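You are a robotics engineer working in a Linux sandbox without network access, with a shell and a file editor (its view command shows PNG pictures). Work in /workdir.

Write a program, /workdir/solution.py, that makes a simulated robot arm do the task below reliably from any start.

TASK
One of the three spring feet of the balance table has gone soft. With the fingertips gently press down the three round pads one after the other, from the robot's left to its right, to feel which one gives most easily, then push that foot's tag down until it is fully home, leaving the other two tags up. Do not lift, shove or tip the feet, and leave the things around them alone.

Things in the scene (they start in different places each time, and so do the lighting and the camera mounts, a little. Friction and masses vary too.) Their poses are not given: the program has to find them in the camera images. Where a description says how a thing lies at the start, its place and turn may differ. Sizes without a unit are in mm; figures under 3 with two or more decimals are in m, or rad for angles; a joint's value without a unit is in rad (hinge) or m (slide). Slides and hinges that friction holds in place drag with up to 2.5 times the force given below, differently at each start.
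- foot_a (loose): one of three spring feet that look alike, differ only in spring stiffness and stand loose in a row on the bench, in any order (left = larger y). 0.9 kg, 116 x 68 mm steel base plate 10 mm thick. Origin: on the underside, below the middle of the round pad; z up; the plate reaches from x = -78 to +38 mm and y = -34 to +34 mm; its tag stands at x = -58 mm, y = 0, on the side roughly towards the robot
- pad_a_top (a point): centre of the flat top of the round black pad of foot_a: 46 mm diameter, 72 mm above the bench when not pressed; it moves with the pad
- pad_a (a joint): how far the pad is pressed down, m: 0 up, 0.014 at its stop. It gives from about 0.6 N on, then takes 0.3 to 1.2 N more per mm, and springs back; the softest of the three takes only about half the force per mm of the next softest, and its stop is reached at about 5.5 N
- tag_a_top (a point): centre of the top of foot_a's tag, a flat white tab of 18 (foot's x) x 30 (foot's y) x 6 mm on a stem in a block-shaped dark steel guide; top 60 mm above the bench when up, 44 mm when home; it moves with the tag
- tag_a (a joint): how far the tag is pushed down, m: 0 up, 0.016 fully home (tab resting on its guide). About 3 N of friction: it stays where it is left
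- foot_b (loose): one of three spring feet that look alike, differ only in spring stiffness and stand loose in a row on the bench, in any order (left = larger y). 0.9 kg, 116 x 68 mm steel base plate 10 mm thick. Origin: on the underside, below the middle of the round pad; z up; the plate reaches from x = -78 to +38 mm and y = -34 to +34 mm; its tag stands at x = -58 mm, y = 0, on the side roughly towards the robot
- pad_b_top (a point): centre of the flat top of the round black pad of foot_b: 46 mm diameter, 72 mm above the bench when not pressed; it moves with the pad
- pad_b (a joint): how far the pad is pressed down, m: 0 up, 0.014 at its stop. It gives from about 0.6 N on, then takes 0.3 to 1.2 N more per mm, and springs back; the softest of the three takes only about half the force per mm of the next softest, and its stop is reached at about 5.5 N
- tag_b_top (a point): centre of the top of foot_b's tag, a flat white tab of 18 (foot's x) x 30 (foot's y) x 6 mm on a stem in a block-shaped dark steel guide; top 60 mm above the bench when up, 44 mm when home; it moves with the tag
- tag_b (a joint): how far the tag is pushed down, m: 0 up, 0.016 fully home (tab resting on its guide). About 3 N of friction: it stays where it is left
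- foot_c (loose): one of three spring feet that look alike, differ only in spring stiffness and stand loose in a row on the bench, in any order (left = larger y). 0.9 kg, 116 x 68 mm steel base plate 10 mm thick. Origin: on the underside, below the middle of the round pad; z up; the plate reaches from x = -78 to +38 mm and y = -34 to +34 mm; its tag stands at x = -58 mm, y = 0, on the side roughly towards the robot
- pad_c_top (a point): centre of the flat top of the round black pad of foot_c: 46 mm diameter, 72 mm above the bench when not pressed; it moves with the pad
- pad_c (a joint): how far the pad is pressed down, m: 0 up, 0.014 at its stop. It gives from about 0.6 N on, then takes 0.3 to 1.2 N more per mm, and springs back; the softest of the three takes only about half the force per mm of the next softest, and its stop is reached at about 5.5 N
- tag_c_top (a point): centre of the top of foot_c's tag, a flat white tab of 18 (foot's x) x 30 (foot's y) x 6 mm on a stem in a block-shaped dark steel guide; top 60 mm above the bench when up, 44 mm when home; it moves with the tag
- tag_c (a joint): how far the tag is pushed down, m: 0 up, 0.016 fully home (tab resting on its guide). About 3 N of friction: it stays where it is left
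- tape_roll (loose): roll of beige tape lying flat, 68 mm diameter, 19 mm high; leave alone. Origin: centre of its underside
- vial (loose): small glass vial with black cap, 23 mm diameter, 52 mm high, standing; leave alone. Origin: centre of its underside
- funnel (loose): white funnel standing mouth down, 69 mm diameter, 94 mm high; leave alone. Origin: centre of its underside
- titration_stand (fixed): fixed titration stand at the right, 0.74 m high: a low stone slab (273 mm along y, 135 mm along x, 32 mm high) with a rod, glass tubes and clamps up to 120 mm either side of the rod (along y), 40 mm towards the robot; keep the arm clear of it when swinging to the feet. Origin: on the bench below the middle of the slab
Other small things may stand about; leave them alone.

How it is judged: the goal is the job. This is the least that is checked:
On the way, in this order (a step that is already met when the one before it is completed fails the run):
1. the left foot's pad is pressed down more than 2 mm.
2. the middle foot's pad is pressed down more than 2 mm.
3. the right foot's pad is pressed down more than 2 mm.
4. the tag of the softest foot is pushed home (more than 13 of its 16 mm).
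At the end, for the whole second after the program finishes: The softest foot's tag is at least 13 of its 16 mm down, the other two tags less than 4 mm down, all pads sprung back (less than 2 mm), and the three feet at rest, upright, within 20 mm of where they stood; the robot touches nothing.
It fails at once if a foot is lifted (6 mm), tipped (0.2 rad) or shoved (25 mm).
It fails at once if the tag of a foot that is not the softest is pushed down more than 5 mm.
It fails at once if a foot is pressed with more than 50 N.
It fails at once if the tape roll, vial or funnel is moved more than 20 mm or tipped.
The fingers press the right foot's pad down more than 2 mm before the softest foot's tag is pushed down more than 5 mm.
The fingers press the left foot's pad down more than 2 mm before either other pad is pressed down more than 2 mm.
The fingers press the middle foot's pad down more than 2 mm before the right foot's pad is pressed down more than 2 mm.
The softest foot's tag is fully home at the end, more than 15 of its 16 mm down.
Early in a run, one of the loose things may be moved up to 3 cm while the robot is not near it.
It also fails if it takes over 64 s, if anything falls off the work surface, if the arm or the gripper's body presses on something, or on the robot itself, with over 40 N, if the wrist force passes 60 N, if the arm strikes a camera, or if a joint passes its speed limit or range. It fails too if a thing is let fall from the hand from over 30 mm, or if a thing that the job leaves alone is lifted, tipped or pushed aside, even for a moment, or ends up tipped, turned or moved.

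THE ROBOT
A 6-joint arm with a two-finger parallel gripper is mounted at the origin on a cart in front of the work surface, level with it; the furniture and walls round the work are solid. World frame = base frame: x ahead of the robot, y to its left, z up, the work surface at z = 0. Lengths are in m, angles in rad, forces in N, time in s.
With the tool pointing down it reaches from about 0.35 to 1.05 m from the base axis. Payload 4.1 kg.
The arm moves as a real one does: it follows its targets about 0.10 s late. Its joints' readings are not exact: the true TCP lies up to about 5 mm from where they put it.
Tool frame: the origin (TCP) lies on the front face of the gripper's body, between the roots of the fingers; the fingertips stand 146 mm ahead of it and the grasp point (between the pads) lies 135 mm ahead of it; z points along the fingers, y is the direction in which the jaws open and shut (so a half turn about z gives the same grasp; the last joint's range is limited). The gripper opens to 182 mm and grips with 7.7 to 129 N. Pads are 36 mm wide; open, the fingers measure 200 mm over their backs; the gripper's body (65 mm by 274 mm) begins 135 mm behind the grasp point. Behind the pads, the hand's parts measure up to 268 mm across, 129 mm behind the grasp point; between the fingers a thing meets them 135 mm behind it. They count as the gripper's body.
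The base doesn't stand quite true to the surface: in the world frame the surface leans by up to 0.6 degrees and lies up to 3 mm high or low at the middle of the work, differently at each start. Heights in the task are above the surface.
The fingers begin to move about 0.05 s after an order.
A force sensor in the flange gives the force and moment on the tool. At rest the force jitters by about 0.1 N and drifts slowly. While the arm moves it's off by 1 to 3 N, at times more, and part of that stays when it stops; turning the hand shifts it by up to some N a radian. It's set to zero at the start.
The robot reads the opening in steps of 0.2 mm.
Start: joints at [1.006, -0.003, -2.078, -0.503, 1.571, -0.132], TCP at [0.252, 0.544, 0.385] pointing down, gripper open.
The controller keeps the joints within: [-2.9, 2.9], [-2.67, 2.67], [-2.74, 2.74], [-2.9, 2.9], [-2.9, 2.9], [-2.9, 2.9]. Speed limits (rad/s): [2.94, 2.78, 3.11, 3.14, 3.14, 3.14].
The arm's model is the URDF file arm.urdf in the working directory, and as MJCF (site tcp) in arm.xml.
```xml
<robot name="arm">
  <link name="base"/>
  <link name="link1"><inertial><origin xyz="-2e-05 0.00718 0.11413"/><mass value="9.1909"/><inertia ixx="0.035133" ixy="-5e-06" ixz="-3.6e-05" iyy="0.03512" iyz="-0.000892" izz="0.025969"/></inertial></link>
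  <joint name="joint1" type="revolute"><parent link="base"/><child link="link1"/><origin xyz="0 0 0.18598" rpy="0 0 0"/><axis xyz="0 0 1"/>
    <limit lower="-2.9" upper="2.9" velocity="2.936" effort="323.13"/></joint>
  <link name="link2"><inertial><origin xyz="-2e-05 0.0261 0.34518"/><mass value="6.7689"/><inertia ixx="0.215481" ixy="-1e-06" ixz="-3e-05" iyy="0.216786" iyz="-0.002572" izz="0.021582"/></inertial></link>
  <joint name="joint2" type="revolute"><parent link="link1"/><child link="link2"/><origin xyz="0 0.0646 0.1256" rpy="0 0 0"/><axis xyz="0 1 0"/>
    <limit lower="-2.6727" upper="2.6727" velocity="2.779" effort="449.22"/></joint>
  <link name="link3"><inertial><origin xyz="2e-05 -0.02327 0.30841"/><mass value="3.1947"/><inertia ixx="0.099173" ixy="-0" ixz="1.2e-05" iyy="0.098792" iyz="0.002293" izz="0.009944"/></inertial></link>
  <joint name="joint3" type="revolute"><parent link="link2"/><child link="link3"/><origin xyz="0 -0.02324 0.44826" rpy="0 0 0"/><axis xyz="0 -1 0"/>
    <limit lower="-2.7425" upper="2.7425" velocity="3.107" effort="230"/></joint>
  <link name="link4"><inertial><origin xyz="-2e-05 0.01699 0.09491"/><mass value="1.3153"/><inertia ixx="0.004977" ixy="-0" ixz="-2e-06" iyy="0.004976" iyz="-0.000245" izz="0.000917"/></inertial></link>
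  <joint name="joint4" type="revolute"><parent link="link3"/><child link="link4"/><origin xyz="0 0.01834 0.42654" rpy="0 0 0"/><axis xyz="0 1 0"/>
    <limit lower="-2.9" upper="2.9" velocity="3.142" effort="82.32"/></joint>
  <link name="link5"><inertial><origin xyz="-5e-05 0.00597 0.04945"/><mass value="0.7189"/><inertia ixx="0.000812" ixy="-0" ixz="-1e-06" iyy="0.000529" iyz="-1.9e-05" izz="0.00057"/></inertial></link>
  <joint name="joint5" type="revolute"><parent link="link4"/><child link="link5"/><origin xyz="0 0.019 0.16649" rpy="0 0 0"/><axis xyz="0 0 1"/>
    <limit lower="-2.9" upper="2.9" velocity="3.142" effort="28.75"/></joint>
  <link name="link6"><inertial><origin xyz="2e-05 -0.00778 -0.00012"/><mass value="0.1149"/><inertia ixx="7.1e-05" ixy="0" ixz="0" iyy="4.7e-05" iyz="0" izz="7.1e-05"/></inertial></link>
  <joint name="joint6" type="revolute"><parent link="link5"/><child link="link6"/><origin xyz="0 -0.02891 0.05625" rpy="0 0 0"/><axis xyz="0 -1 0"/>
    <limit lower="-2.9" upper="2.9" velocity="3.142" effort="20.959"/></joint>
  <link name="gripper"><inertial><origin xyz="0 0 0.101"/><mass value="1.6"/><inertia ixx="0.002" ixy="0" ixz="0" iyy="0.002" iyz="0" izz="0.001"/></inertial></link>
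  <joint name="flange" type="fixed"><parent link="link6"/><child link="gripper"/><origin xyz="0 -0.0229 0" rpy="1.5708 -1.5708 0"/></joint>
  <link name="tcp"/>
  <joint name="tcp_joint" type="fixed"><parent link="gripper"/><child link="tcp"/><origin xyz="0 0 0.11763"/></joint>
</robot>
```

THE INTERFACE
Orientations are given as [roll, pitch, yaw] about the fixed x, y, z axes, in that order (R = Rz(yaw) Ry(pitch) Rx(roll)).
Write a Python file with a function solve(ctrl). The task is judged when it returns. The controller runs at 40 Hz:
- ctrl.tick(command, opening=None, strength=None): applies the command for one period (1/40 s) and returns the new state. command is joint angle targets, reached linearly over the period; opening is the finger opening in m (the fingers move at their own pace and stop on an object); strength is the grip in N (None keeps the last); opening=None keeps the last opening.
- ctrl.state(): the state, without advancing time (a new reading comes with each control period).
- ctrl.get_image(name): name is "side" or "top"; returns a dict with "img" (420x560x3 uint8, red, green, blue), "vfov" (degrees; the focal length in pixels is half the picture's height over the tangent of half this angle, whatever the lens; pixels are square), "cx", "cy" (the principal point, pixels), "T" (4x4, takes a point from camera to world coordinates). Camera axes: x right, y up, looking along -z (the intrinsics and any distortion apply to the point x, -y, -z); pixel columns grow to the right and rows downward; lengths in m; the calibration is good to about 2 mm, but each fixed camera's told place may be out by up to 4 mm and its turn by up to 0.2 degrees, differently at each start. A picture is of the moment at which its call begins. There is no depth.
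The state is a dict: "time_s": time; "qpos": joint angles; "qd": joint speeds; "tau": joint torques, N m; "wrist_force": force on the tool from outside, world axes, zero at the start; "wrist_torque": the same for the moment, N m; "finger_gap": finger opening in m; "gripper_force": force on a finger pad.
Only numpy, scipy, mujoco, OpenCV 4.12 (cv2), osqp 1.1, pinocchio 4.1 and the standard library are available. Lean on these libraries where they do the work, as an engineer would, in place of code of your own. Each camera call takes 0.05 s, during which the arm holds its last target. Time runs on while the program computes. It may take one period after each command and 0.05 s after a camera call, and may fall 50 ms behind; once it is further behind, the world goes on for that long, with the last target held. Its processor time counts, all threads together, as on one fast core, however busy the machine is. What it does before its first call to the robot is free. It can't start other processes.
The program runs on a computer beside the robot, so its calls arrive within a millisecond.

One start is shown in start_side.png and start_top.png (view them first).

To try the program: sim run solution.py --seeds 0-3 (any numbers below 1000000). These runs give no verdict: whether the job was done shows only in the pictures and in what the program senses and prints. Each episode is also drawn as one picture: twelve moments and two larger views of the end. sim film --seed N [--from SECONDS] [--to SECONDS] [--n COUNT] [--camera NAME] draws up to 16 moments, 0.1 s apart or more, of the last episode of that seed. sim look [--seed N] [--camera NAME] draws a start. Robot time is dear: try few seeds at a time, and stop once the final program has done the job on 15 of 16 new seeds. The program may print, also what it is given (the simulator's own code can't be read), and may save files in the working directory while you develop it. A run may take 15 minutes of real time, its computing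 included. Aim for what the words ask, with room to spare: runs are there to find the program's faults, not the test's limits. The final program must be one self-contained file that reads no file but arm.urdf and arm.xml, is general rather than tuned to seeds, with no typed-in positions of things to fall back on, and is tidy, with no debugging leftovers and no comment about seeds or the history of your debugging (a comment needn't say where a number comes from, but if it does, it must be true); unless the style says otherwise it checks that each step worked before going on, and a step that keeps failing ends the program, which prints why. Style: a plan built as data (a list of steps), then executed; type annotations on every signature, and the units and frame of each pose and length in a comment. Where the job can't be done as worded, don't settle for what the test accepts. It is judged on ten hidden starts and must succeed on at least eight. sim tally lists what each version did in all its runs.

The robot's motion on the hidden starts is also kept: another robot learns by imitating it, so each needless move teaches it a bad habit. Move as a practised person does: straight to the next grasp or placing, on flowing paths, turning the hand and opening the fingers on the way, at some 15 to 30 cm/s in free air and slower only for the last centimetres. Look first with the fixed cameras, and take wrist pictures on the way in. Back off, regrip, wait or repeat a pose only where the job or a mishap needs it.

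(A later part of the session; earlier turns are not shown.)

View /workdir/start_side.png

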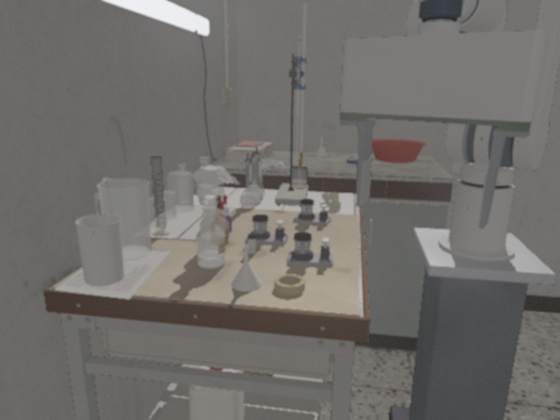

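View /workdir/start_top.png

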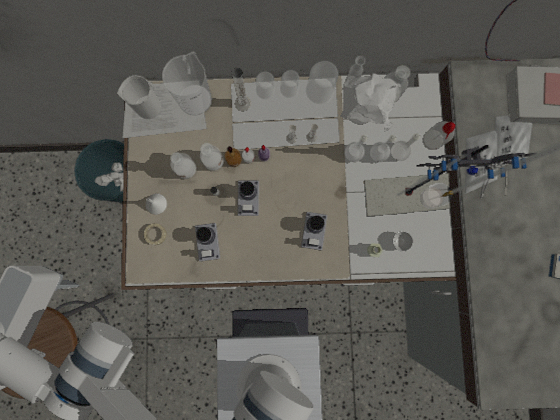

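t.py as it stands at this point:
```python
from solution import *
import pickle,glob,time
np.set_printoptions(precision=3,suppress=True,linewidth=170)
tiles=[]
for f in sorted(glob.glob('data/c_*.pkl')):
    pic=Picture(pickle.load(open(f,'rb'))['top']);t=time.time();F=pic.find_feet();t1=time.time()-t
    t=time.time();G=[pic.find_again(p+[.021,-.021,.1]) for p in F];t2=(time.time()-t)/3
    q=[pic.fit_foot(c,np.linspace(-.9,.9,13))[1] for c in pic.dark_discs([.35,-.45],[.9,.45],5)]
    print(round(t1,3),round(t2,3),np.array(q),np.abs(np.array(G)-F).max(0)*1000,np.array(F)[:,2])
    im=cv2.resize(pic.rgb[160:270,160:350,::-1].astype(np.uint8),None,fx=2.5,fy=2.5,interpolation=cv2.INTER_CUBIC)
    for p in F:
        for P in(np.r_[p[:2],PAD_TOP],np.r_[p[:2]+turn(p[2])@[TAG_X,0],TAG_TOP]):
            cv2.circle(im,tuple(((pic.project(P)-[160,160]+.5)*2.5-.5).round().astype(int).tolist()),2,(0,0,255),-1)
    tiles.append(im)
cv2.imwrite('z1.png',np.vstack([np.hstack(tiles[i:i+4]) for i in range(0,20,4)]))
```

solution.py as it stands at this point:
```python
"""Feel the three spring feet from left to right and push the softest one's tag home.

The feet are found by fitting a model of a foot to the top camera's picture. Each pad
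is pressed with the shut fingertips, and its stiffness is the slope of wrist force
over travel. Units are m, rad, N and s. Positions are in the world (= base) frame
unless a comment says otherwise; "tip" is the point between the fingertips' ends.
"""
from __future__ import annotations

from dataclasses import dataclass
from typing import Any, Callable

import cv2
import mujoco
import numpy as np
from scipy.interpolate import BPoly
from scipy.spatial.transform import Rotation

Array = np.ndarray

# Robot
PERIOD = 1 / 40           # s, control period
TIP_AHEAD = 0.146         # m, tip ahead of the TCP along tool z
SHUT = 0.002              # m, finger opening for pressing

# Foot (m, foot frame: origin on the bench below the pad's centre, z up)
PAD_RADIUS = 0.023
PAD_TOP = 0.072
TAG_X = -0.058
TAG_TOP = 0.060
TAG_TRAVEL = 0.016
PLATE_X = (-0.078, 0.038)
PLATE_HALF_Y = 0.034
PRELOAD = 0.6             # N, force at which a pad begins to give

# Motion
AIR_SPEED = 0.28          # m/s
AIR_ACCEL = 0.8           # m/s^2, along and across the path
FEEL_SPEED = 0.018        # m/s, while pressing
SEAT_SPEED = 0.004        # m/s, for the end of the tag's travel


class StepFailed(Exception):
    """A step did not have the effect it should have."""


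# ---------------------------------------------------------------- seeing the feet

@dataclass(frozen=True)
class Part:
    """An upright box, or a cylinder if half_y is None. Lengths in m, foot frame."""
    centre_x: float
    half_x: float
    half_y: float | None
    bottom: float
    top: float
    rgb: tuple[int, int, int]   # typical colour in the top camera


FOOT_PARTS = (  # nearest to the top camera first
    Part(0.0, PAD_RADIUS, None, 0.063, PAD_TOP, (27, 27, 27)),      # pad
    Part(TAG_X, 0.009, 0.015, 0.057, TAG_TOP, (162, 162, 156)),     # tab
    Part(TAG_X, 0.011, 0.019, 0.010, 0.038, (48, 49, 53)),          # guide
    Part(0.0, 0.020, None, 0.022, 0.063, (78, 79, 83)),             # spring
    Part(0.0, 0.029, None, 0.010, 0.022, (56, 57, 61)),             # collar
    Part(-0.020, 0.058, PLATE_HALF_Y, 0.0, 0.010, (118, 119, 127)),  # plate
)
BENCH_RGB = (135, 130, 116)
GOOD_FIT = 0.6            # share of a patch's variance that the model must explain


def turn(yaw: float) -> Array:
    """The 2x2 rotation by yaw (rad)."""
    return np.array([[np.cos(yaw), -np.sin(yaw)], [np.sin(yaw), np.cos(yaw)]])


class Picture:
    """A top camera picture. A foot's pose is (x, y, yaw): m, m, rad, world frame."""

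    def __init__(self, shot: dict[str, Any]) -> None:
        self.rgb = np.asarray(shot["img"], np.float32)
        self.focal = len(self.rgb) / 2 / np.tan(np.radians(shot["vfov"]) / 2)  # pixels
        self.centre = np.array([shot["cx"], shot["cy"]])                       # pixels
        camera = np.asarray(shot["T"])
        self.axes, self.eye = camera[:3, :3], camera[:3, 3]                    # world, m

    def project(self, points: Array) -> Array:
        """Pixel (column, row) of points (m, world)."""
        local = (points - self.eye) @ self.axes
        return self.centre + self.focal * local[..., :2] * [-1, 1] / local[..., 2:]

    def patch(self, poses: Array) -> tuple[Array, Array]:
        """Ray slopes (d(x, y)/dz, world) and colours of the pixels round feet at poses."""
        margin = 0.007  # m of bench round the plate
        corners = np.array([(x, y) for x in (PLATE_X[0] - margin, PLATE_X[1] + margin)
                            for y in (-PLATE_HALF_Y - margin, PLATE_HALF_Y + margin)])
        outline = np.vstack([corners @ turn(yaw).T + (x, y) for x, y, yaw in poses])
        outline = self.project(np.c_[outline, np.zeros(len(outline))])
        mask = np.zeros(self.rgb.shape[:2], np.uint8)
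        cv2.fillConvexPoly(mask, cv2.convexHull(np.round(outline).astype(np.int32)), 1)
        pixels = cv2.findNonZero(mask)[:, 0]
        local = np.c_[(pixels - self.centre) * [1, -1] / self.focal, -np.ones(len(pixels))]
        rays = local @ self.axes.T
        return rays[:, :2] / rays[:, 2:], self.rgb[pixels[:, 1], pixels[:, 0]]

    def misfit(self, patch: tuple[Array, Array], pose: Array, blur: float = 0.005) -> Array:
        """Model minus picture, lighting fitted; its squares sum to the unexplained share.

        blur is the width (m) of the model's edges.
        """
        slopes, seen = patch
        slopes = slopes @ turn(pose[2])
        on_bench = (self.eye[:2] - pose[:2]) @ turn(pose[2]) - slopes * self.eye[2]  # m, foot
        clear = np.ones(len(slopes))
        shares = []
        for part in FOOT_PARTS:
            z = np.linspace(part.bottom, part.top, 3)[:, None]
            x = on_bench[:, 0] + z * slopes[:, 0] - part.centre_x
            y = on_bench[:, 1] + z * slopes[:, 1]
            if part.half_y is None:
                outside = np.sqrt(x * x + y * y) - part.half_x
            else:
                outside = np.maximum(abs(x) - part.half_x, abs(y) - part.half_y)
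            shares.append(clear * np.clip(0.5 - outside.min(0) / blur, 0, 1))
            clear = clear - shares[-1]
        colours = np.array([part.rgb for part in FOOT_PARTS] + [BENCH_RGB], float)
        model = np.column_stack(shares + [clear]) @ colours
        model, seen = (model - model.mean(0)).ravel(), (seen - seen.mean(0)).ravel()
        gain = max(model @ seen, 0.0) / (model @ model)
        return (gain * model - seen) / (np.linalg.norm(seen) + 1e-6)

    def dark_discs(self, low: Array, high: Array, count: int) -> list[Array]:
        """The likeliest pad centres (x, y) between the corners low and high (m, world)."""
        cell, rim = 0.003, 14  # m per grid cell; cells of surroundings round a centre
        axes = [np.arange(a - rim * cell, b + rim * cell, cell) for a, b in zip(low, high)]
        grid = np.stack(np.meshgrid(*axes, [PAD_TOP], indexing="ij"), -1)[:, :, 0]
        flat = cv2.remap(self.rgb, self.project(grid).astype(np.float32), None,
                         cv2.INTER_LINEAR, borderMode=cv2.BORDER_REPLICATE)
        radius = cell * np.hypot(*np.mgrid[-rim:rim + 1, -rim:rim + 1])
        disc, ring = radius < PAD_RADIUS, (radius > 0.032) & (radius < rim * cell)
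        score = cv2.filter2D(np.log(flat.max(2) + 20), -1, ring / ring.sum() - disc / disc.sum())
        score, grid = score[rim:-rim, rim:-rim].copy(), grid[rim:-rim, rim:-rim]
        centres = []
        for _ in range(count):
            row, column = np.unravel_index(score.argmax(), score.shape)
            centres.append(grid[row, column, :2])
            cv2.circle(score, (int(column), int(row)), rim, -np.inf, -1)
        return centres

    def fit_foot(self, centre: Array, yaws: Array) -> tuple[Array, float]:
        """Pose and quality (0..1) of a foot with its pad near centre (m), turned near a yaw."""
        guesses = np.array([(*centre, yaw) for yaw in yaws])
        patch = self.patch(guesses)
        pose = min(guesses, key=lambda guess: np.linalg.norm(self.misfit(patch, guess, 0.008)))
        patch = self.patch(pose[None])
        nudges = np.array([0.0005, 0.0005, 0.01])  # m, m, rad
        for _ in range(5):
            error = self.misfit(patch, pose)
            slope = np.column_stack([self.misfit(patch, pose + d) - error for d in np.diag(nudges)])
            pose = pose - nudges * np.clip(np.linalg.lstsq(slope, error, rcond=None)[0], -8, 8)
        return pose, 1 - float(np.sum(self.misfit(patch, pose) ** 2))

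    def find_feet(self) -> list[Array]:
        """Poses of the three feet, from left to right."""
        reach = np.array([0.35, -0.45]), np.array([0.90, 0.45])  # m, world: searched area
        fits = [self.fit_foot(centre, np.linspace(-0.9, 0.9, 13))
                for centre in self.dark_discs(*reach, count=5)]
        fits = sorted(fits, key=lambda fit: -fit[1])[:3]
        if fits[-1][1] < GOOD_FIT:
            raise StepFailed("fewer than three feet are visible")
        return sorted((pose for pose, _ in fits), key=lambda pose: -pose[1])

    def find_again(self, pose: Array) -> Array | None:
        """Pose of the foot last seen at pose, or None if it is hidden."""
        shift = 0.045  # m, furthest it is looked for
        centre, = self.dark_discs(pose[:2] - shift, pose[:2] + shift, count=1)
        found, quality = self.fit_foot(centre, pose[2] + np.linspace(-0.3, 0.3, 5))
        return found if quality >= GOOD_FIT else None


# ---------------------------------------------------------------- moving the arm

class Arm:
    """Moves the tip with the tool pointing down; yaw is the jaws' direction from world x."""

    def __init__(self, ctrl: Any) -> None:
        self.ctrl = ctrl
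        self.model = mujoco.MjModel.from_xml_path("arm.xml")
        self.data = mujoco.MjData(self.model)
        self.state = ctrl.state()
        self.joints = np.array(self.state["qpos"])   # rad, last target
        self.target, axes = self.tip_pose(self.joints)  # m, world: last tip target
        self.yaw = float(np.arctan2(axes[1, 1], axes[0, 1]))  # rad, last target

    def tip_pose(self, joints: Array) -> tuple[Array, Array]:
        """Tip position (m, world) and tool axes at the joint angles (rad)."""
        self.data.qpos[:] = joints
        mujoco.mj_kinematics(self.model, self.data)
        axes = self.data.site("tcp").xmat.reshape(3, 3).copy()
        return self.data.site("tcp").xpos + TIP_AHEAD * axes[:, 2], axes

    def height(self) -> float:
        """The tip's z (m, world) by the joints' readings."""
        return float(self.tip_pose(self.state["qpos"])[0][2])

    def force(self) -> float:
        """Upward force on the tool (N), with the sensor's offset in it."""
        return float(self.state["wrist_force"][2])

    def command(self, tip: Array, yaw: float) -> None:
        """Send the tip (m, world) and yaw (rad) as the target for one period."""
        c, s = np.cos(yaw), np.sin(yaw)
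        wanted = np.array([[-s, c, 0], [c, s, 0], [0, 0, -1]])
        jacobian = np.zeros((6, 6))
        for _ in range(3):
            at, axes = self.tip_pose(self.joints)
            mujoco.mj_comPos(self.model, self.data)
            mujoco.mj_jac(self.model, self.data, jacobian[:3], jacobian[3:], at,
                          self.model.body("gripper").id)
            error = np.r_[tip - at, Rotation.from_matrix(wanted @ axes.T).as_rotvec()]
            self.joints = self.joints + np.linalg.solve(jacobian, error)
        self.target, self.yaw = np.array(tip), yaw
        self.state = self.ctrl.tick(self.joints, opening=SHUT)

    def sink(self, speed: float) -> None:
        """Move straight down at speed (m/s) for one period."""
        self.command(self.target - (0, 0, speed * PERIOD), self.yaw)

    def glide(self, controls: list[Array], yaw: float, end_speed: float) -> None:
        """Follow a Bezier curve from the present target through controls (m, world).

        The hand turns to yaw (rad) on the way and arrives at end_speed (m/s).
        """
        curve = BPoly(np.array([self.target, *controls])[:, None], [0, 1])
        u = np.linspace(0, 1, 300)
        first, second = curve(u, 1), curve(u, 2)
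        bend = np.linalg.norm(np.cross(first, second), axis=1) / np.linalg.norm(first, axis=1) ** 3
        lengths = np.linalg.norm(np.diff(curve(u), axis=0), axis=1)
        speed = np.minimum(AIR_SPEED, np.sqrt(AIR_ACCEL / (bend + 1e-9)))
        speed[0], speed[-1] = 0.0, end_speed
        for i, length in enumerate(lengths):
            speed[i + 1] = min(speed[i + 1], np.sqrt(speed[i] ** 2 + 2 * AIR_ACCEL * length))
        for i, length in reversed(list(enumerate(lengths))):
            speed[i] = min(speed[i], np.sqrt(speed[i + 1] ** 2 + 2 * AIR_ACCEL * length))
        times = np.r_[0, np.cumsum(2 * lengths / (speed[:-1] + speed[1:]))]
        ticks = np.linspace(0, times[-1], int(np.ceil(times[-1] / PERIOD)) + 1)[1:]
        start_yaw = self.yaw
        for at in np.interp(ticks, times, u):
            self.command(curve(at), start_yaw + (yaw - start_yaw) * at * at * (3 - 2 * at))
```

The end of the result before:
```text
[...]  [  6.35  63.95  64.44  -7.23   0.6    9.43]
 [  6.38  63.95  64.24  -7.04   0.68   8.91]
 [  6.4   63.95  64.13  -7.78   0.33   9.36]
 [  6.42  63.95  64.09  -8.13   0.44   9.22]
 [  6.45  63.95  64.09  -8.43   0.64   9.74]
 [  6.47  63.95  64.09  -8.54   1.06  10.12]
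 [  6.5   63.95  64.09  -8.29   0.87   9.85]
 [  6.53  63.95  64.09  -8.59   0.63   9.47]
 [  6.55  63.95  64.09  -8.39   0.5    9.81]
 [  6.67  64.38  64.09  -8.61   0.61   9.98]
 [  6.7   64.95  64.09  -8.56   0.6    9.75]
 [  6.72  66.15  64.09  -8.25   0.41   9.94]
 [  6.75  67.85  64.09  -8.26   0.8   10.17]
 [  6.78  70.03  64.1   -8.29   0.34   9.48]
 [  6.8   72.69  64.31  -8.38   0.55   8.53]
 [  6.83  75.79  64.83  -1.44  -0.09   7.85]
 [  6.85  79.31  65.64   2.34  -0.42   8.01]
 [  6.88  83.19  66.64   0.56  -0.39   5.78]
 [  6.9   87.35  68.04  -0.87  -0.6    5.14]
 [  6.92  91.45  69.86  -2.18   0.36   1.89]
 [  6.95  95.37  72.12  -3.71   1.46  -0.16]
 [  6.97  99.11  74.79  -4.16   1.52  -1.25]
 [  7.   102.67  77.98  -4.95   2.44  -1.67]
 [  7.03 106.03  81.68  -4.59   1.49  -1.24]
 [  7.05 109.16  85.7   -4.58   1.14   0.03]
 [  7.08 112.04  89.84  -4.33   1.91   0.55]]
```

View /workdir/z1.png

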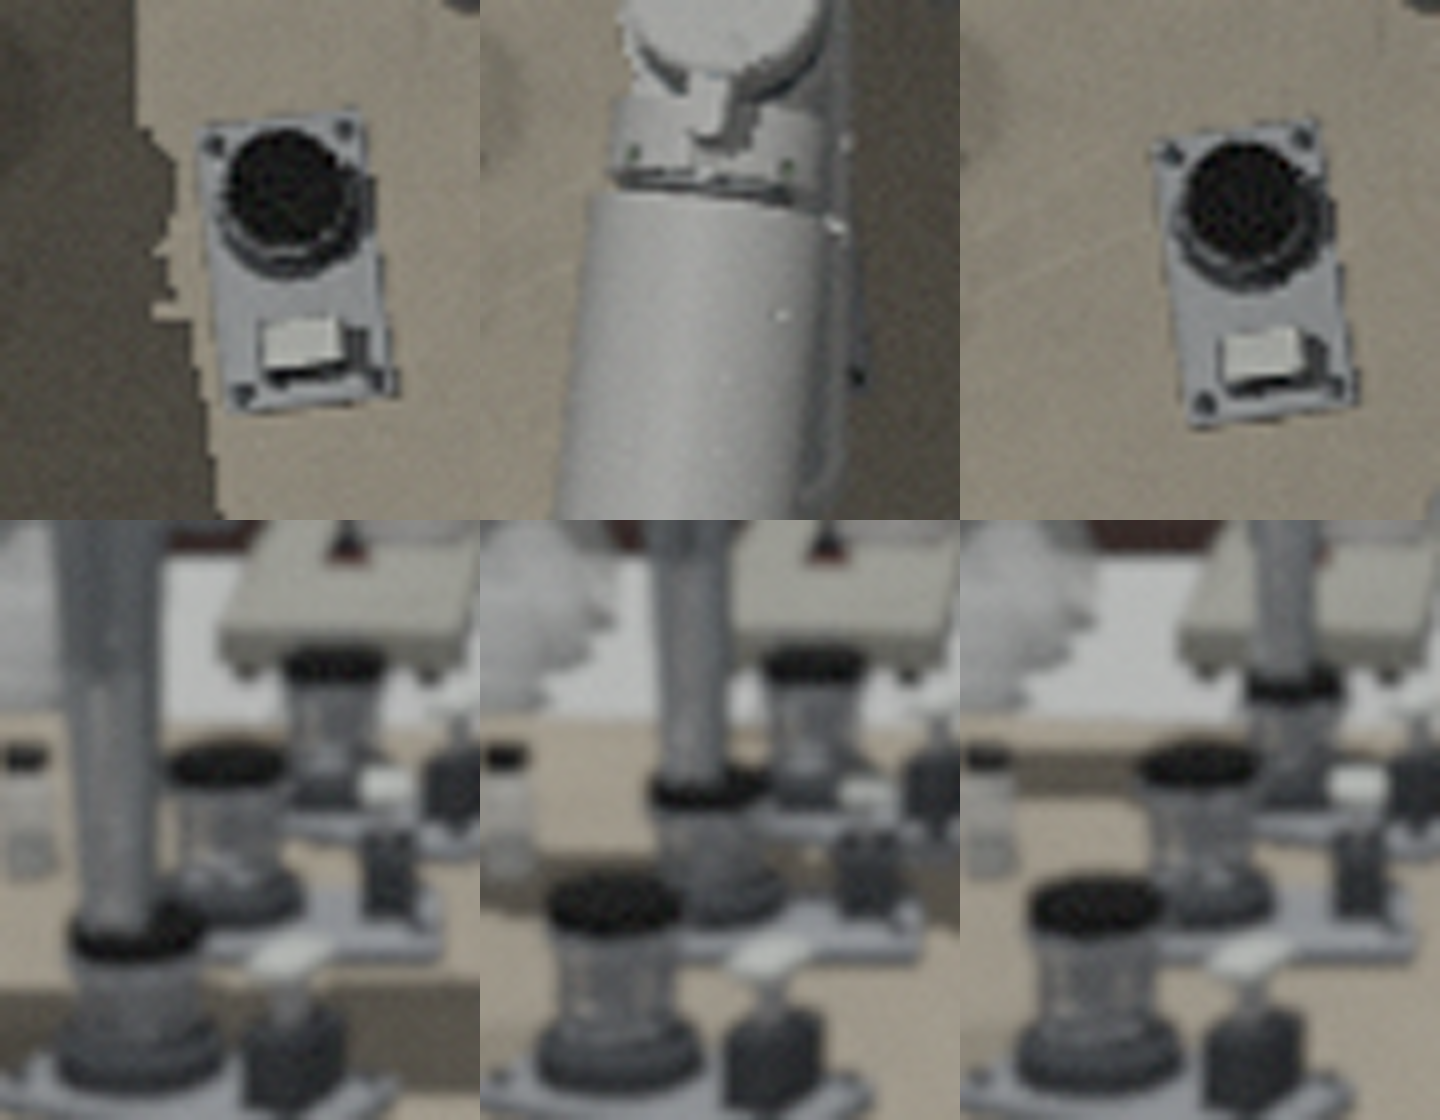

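```bash
cd /workdir; python - <<'E'
s=open('solution.py').read()
s=s.replace("SHUT = 0.002              # m, finger opening for pressing","SHUT = 0.005              # m, finger opening for pressing")
s=s.replace('''FEEL_SPEED = 0.018        # m/s, while pressing
SEAT_SPEED = 0.004        # m/s, for the end of the tag's travel
''','''EASING = 5.0              # m/s gained per m from a contact, so that no foot is dragged
FEEL_SPEED = 0.018        # m/s, while pressing
SEAT_SPEED = 0.004        # m/s, for the end of the tag's travel
UP = np.array([0.0, 0.0, 1.0])

# Pressing
FEEL_FORCE = 2.8          # N, a pad is pressed at least this hard...
FEEL_DEPTH = 0.0035       # m, ...and at least this far
SEAT_FORCE = 4.0          # N above its sliding friction: the tag rests on its guide
FORCE_LIMIT = 15.0        # N, no press goes on beyond this
ATTEMPTS = 3
''')
s=s.replace("GOOD_FIT = 0.6 ","GOOD_FIT = 0.55")
s=s.replace('''    def misfit(self, patch: tuple[Array, Array], pose: Array, blur: float = 0.005) -> Array:
        """Model minus picture, lighting fitted; its squares sum to the unexplained share.

        blur is the width (m) of the model's edges.
        """
''','''    def misfit(self, patch: tuple[Array, Array], pose: Array) -> Array:
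        """Model minus picture, lighting fitted; its squares sum to the unexplained share."""
        blur = 0.005  # m, width of the model's edges
''')
a=s.index("    def fit_foot");b=s.index("    def find_feet")
s=s[:a]+'''    def refine(self, pose: Array) -> tuple[Array, float]:
        """The best fitting pose near pose, by Gauss-Newton, and its quality (0..1)."""
        patch = self.patch(pose[None])
        nudges = np.array([0.0005, 0.0005, 0.01])  # m, m, rad
        for _ in range(3):
            error = self.misfit(patch, pose)
            slope = np.column_stack([self.misfit(patch, pose + d) - error for d in np.diag(nudges)])
            pose = pose - nudges * np.clip(np.linalg.lstsq(slope, error, rcond=None)[0], -8, 8)
        return pose, 1 - float(np.sum(self.misfit(patch, pose) ** 2))

    def fit_foot(self, centre: Array, yaw: float, spread: float) -> tuple[Array, float]:
        """Pose and quality of a foot with its pad near centre (m), turned yaw +- spread (rad)."""
        pose, _ = self.refine(np.r_[centre, yaw])
        guesses = np.array([(*pose[:2], yaw + d) for d in np.arange(-spread, spread + 0.01, 0.05)])
        patch = self.patch(guesses)
        return self.refine(min(guesses, key=lambda g: np.linalg.norm(self.misfit(patch, g))))

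'''+s[b:]
s=s.replace('''[self.fit_foot(centre, np.linspace(-0.9, 0.9, 13))
                for centre in self.dark_discs(*reach, count=5)]''','''[self.fit_foot(centre, 0.0, 0.8) for centre in self.dark_discs(*reach, count=5)]''')
a=s.index("    def find_again");b=s.index("# ---------------------------------------------------------------- moving")
s=s[:a]+'''    def follow(self, pose: Array) -> Array:
        """The foot last seen at pose: its new pose if it is seen to have moved, else pose."""
        shift = 0.045  # m, furthest it is looked for
        centre, = self.dark_discs(pose[:2] - shift, pose[:2] + shift, count=1)
        found, quality = self.fit_foot(centre, pose[2], 0.35)
        moved = np.linalg.norm(found[:2] - pose[:2]) > 0.0015  # m
        return found if moved and quality >= GOOD_FIT else pose


'''+s[b:]
a=s.index("    def glide")
s=s[:a]+'''    def glide(self, controls: list[Array], yaw: float, end_speed: float,
              glance: Callable[[], Array] | None = None) -> None:
        """Follow a Bezier curve from the present target through controls (m, world).

        The hand turns to yaw (rad) on the way and arrives at end_speed (m/s). glance takes
        a picture near the end and returns the goal (m, world), which the path then bends to.
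        """
        curve = BPoly(np.array([self.target, *controls])[:, None], [0, 1])
        stations = time_path(curve, end_speed)
        points = curve(stations)
        yaws = self.yaw + (yaw - self.yaw) * smooth(stations)
        i = 0
        while i < len(points):
            if glance and np.linalg.norm(points[i] - points[-1]) < 0.16 and i + 4 < len(points):
                # A picture holds the target for two periods: centre the hold on the schedule.
                self.command(points[i + 1], yaws[i + 1])
                i += 3
                blend = smooth(np.linspace(0, 1.4, len(points) - i))
                points[i:] += np.outer(blend, glance() - points[-1])
                glance = None
            self.command(points[i], yaws[i])
            i += 1

    def arc_to(self, goal: Array, yaw: float, clear: float,
               glance: Callable[[], Array] | None = None) -> None:
        """Pass over everything below z = clear and come straight down on goal (m, world)."""
        start = self.target
        over_goal = np.r_[goal[:2], clear + 0.02 + 0.06 * np.linalg.norm(goal - start)]
        if start[2] < over_goal[2]:
            over_start = np.r_[start[:2], over_goal[2]]
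            outward = [(start + over_start) / 2, over_start]
        else:
            over_goal[2] = (start[2] + over_goal[2]) / 2
            outward = [np.r_[(start[:2] + goal[:2]) / 2, start[2]]]
        self.glide([*outward, over_goal, (over_goal + goal) / 2, goal], yaw, FEEL_SPEED, glance)


def smooth(share: Array) -> Array:
    """A smooth step from 0 to 1 as share goes from 0 to 1."""
    share = np.clip(share, 0, 1)
    return share * share * (3 - 2 * share)


def time_path(curve: BPoly, end_speed: float) -> Array:
    """The curve's parameter at each period, from rest to end_speed (m/s), eased at both ends."""
    u = np.linspace(0, 1, 300)
    first, second = curve(u, 1), curve(u, 2)
    bend = np.linalg.norm(np.cross(first, second), axis=1) / np.linalg.norm(first, axis=1) ** 3
    lengths = np.linalg.norm(np.diff(curve(u), axis=0), axis=1)  # m
    along = np.r_[0, np.cumsum(lengths)]                         # m
    eased = FEEL_SPEED + EASING * np.minimum(along, along[-1] - along)
    speed = np.minimum(np.minimum(AIR_SPEED, eased), np.sqrt(AIR_ACCEL / (bend + 1e-9)))
    speed[0], speed[-1] = 0.0, end_speed
    for i, length in enumerate(lengths):
        speed[i + 1] = min(speed[i + 1], np.sqrt(speed[i] ** 2 + 2 * AIR_ACCEL * length))
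    for i, length in reversed(list(enumerate(lengths))):
        speed[i] = min(speed[i], np.sqrt(speed[i + 1] ** 2 + 2 * AIR_ACCEL * length))
    times = np.r_[0, np.cumsum(2 * lengths / (speed[:-1] + speed[1:]))]
    ticks = np.linspace(0, times[-1], int(np.ceil(times[-1] / PERIOD)) + 1)[1:]
    return np.interp(ticks, times, u)


# ---------------------------------------------------------------- feeling a pad

@dataclass(frozen=True)
class Spring:
    """What a press has shown of a pad."""
    top: float         # m, world z of the tip at first touch, by the joints' readings
    depth: float       # m, deepest press
    stiffness: float   # N/m

    def force(self) -> float:
        """The force (N) at the deepest press."""
        return PRELOAD + self.stiffness * self.depth


def fit_spring(samples: list[tuple[float, float]]) -> Spring:
    """Fit sensor offset + preloaded spring to the (tip z in m, force in N) of a descent."""
    z, force = np.array(samples).T
    tops = np.arange(z.min() + 0.0005, z[2], 0.0001)
    if len(tops) == 0:
        return Spring(float(z.min()), 0.0, 0.0)
    depth = np.maximum(tops[:, None] - z, 0)
    load = force - PRELOAD * np.minimum(depth / 0.0003, 1)
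    depth, load = depth - depth.mean(1, keepdims=True), load - load.mean(1, keepdims=True)
    slopes = (depth * load).sum(1) / (depth * depth).sum(1)
    best = ((load - slopes[:, None] * depth) ** 2).sum(1).argmin()
    return Spring(float(tops[best]), float(tops[best] - z.min()), float(slopes[best]))


# ---------------------------------------------------------------- the job

SIDES = ("left", "middle", "right")


class Job:
    """The steps of the job, and what they have found out. Feet are numbered from the left."""

    def __init__(self, ctrl: Any) -> None:
        self.ctrl = ctrl
        self.arm = Arm(ctrl)
        self.lookout = self.arm.target, self.arm.yaw  # m, rad, world: hides no foot
        self.feet: list[Array] = []                   # (x, y, yaw): m, m, rad, world
        self.springs: dict[int, Spring] = {}
        self.softest = -1

    def picture(self) -> Picture:
        return Picture(self.ctrl.get_image("top"))

    def point(self, foot: int, x: float, z: float) -> Array:
        """World position (m) of the point at x (m, foot frame) on a foot, at world z (m)."""
        pose = self.feet[foot]
        return np.r_[pose[:2] + turn(pose[2]) @ (x, 0.0), z]

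    def come_down_on(self, foot: int, x: float, z: float, yaw: float) -> None:
        """Bring the shut fingers to point(foot, x, z), with the jaws along yaw (rad, world)."""
        def glance() -> Array:
            self.feet[foot] = self.picture().follow(self.feet[foot])
            return self.point(foot, x, z)

        from_afar = np.allclose(self.arm.target, self.lookout[0])
        pad_top = max((spring.top for spring in self.springs.values()), default=PAD_TOP)
        self.arm.arc_to(self.point(foot, x, z), yaw, pad_top + 0.015, glance if from_afar else None)
        if self.arm.state["finger_gap"] > SHUT + 0.005:
            raise StepFailed("the fingers have not shut")

    def look(self) -> None:
        """Find the three feet."""
        self.feet = self.picture().find_feet()

    def feel(self, foot: int) -> None:
        """Press a foot's pad a few millimetres and note its stiffness."""
        arm = self.arm
        if self.springs:  # m: where the pad's top is expected, and how far off that may be
            top, doubt = self.springs[min(self.springs, key=lambda i: abs(i - foot))].top, 0.005
        else:
            top, doubt = PAD_TOP, 0.010
        # With the jaws along x the long gripper body stays clear of the titration stand.
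        self.come_down_on(foot, 0.0, top + doubt + 0.003, 0.0)
        samples = []
        while True:
            arm.sink(FEEL_SPEED)
            samples.append((arm.height(), arm.force()))
            if len(samples) < 6:
                continue
            spring = fit_spring(samples)
            if spring.force() >= FEEL_FORCE and spring.depth >= FEEL_DEPTH:
                break
            if arm.force() - samples[0][1] > FORCE_LIMIT:
                raise StepFailed(f"met something hard at the {SIDES[foot]} pad")
            if arm.height() < top - doubt - (0.009 if spring.force() > 2 * PRELOAD else 0.004):
                raise StepFailed(f"felt no spring at the {SIDES[foot]} pad")
        for _ in range(4):  # the arm catches up with its target
            arm.sink(0.0)
            samples.append((arm.height(), arm.force()))
        spring = fit_spring(samples)
        if not (150 < spring.stiffness < 2000 and abs(spring.top - top) < doubt + 0.002):
            raise StepFailed(f"what was pressed does not feel like the {SIDES[foot]} pad")
        self.springs[foot] = spring
        print(f"{SIDES[foot]} pad: {spring.stiffness / 1000:.2f} N/mm, "
              f"pressed {spring.depth * 1000:.1f} mm")
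        # While the hand is still, check on the feet that it may go to next.
        picture = self.picture()
        softest = min(self.springs, key=lambda i: self.springs[i].stiffness)
        for other in {min(foot + 1, 2), softest} - {foot}:
            self.feet[other] = picture.follow(self.feet[other])

    def choose(self) -> None:
        """Pick the foot that is clearly the softest; if none is, feel the doubtful two again."""
        for repeat in (False, True):
            first, second, _ = sorted(self.springs, key=lambda i: self.springs[i].stiffness)
            if self.springs[first].stiffness < 0.75 * self.springs[second].stiffness:
                self.softest = first
                print(f"the {SIDES[first]} foot is the soft one")
                return
            if not repeat:
                for foot in sorted((first, second)):
                    self.feel(foot)
        raise StepFailed("no pad is clearly the softest")

    def push_tag(self) -> None:
        """Push the softest foot's tag down until it stops on its guide."""
        arm, foot = self.arm, self.softest
        top = self.springs[foot].top - (PAD_TOP - TAG_TOP)  # m, world z of the tip on the tab
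        home = top - TAG_TRAVEL                             # m, world z
        self.come_down_on(foot, TAG_X, top + 0.004, float(self.feet[foot][2]))
        unloaded = arm.force()
        forces = [unloaded] * 3
        while True:
            gap = arm.target[2] - home
            arm.sink(float(np.clip(EASING * gap, SEAT_SPEED, FEEL_SPEED)))
            forces.append(arm.force())
            if gap > 0.003:
                sliding = np.median(forces[-12:])
            elif np.mean(forces[-2:]) > sliding + SEAT_FORCE:
                break
            if forces[-1] - unloaded > FORCE_LIMIT:
                break
            if gap < -0.004:
                raise StepFailed("the fingers missed the tag")
        if arm.height() > home + 0.0015:
            raise StepFailed("the tag stopped short of home")
        print(f"tag home: firm stop after {(top - arm.height()) * 1000:.1f} mm")

    def withdraw(self) -> None:
        """Lift the fingers clear of the feet."""
        start, rise = self.arm.target, 0.07  # m
        self.arm.glide([start + UP * rise / 2, start + UP * rise], self.arm.yaw, 0.0)
        if self.arm.height() < start[2] + rise - 0.015:
            raise StepFailed("the hand has not come up")

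    def recover(self) -> None:
        """After a mishap, move the arm out of the camera's way and find the feet afresh."""
        start, (goal, yaw) = self.arm.target, self.lookout
        if not np.allclose(start, goal):
            over = np.r_[start[:2], goal[2]]
            self.arm.glide([start + UP * 0.08, over + UP * 0.02, (over + goal) / 2, goal], yaw, 0.0)
        self.look()


@dataclass(frozen=True)
class Step:
    """One step of the plan: a method of Job, which raises StepFailed if it did not work."""
    name: str
    action: Callable[..., None]
    arguments: tuple[int, ...] = ()


PLAN = [
    Step("find the feet", Job.look),
    *(Step(f"feel the {side} pad", Job.feel, (foot,)) for foot, side in enumerate(SIDES)),
    Step("choose the softest foot", Job.choose),
    Step("push its tag home", Job.push_tag),
    Step("lift the hand clear", Job.withdraw),
]


def solve(ctrl: Any) -> None:
    """Run the plan; a step that keeps failing ends the program."""
    job = Job(ctrl)
    for step in PLAN:
        for attempt in range(ATTEMPTS):
            try:
                if attempt:
                    job.recover()
                step.action(job, *step.arguments)
                break
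            except StepFailed as failure:
                print(f"{step.name}: {failure}")
        else:
            print(f"giving up: could not {step.name} in {ATTEMPTS} attempts")
            job.arm.glide([job.arm.target + UP * 0.035, job.arm.target + UP * 0.07], job.arm.yaw, 0.0)
            return
'''
open('solution.py','w').write(s)
t=open('t.py').read()
t=t.replace("find_again","follow").replace("pic.fit_foot(c,np.linspace(-.9,.9,13))","pic.fit_foot(c,0,.8)")
open('t.py','w').write(t)
E
OMP_NUM_THREADS=1 python t.py
cat > harness.txt <<'E'

import pickle
_solve=solve
class Spy:
    def __init__(s,c): s.c=c; s.log=[]; s.shots=[]
    def state(s): return s.c.state()
    def get_image(s,n):
        r=s.c.get_image(n); s.shots.append(r); return r
    def tick(s,q,**k):
        st=s.c.tick(q,**k); s.log.append((np.array(q),st)); return st
def solve(ctrl):
    spy=Spy(ctrl); _solve(spy)
    key=int(abs(spy.shots[0]['T'][0][3])*1e6)
    pickle.dump((spy.log,spy.shots,ctrl.get_image('side')),open('data/r_%d.pkl'%key,'wb')); print('log',key)
E
cat > plot.py <<'E'
from solution import *
import pickle,sys
class C:
    def state(s): return {'qpos':np.zeros(6)}
arm=Arm(C());P=[]
for k in sys.argv[1:]:
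    log,shots,side=pickle.load(open(f'data/r_{k}.pkl','rb'))
    t=np.array([s['time_s'] for q,s in log]);c=np.array([arm.tip_pose(q)[0] for q,s in log]);a=np.array([arm.tip_pose(s['qpos'])[0] for q,s in log]);f=np.array([s['wrist_force'] for q,s in log])
    im=np.full((600,1900,3),255,np.uint8);X=1900/t[-1]
    for y in range(-4,16): cv2.line(im,(0,480-y*30),(1900,480-y*30),(220,)*3 if y else (100,)*3)
    for s in range(20): cv2.line(im,(int(s*X),0),(int(s*X),600),(220,)*3)
    lag=np.stack([np.interp(t-.1,t,c[:,i]) for i in range(3)],1)
    v=np.linalg.norm(np.gradient(a,t,axis=0),axis=1)
    for col,y in(((0,0,255),f[:,2]),((255,0,0),(a[:,2]-.04)*200),((0,160,0),f[:,0]),((200,0,200),(a-lag)[:,0]*1000),((0,0,0),v*50)):
        cv2.polylines(im,[np.c_[t*X,480-y*30].astype(np.int32)],False,col,1,cv2.LINE_AA)
    P.append(im)
    F=Picture(shots[0]).find_feet()
    print(k,'gaps',[(round(t[i],2),round(d,3)) for i,d in enumerate(np.diff(t)) if d>.026])
    for s in shots[1:]:
        R=[Picture(s).fit_foot(p[:2],p[2],.1) for p in F];print([((r[0]-p)*1000).round(1).tolist() if r[1]>.55 else None for r,p in zip(R,F)])
cv2.imwrite('z2.png',np.vstack(P))
E
cat solution.py harness.txt > dev.py; sim run dev.py --seeds 0-1
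```

View /workdir/z1.png

```text
0.159 0.021 [0.85  0.859 0.856 0.273 0.379] [0.014 0.01  0.95 ] [-0.336 -0.211 -0.009]
0.135 0.018 [0.829 0.832 0.833 0.15  0.377] [0.02  0.044 1.475] [ 0.154 -0.176 -0.033]
0.135 0.017 [0.721 0.729 0.753 0.315 0.319] [0.013 0.094 2.716] [-0.231 -0.211 -0.234]
0.136 0.017 [0.822 0.857 0.834 0.311 0.351] [0.032 0.053 2.246] [ 0.246  0.434 -0.055]
0.136 0.017 [0.833 0.867 0.873 0.489 0.366] [0.004 0.025 0.592] [-0.099  0.112 -0.235]
0.134 0.018 [0.831 0.843 0.845 0.418 0.322] [0.01  0.012 0.445] [-0.072  0.014 -0.273]
0.139 0.019 [0.85  0.831 0.837 0.344 0.312] [0.006 0.034 2.315] [-0.096  0.26   0.066]
0.146 0.021 [0.859 0.857 0.858 0.26  0.336] [0.022 0.07  2.248] [-0.323  0.209 -0.203]
0.137 0.018 [0.877 0.841 0.875 0.311 0.252] [0.011 0.083 1.236] [-0.258  0.147  0.136]
0.145 0.02 [0.804 0.79  0.815 0.345 0.355] [0.105 0.288 7.967] [-0.291  0.121  0.244]
0.134 0.019 [0.802 0.81  0.832 0.297 0.24 ] [0.021 0.05  2.691] [-0.386  0.132 -0.134]
0.155 0.021 [0.846 0.848 0.88  0.424 0.323] [0.013 0.045 1.503] [-0.039 -0.294  0.13 ]
0.145 0.017 [0.822 0.873 0.819 0.305 0.351] [0.026 0.05  5.898] [-0.393  0.123 -0.389]
0.151 0.018 [0.719 0.747 0.747 0.316 0.183] [0.008 0.005 2.875] [-0.49  -0.013 -0.386]
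0.131 0.017 [0.827 0.833 0.848 0.302 0.375] [0.029 0.055 2.029] [-0.45  -0.308 -0.227]
0.139 0.02 [0.779 0.793 0.799 0.375 0.35 ] [0.069 0.093 7.215] [-0.113  0.025  0.192]
0.133 0.018 [0.798 0.841 0.874 0.324 0.296] [0.003 0.01  0.405] [-0.331  0.139  0.252]
0.132 0.017 [0.812 0.803 0.809 0.303 0.265] [0.012 0.063 1.301] [-0.069  0.349  0.003]
0.134 0.017 [0.856 0.843 0.866 0.164 0.247] [0.023 0.084 1.796] [ 0.195 -0.314 -0.057]
0.137 0.018 [0.817 0.818 0.839 0.314 0.282] [0.001 0.029 2.497] [ 0.13  -0.438 -0.21 ]
seed 0: ran (15.2 s, 0.07 s of it while the program computed)
  peaks (forces smoothed over 0.04 s; joint_speed as a share of its limit): {'wrist_N': 19.31, 'joint_speed': 0.28}
  printed:
    left pad: 0.35 N/mm, pressed 8.0 mm
    middle pad: 1.02 N/mm, pressed 5.5 mm
    right pad: 0.61 N/mm, pressed 5.4 mm
    the left foot is the soft one
    tag home: firm stop after 15.8 mm
    log 373204
seed 1: ran (15.2 s, 0.1 s of it while the program computed)
  peaks (forces smoothed over 0.04 s; joint_speed as a share of its limit): {'wrist_N': 15.73, 'joint_speed': 0.27}
  printed:
    left pad: 0.37 N/mm, pressed 8.3 mm
    middle pad: 0.67 N/mm, pressed 5.2 mm
    right pad: 1.04 N/mm, pressed 5.4 mm
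    the left foot is the soft one
    tag home: firm stop after 15.3 mm
    log 386547
seed 0 drawn, picture: /workdir/pics/film_24_0.png
seed 1 drawn, picture: /workdir/pics/film_24_1.png
2 run
```

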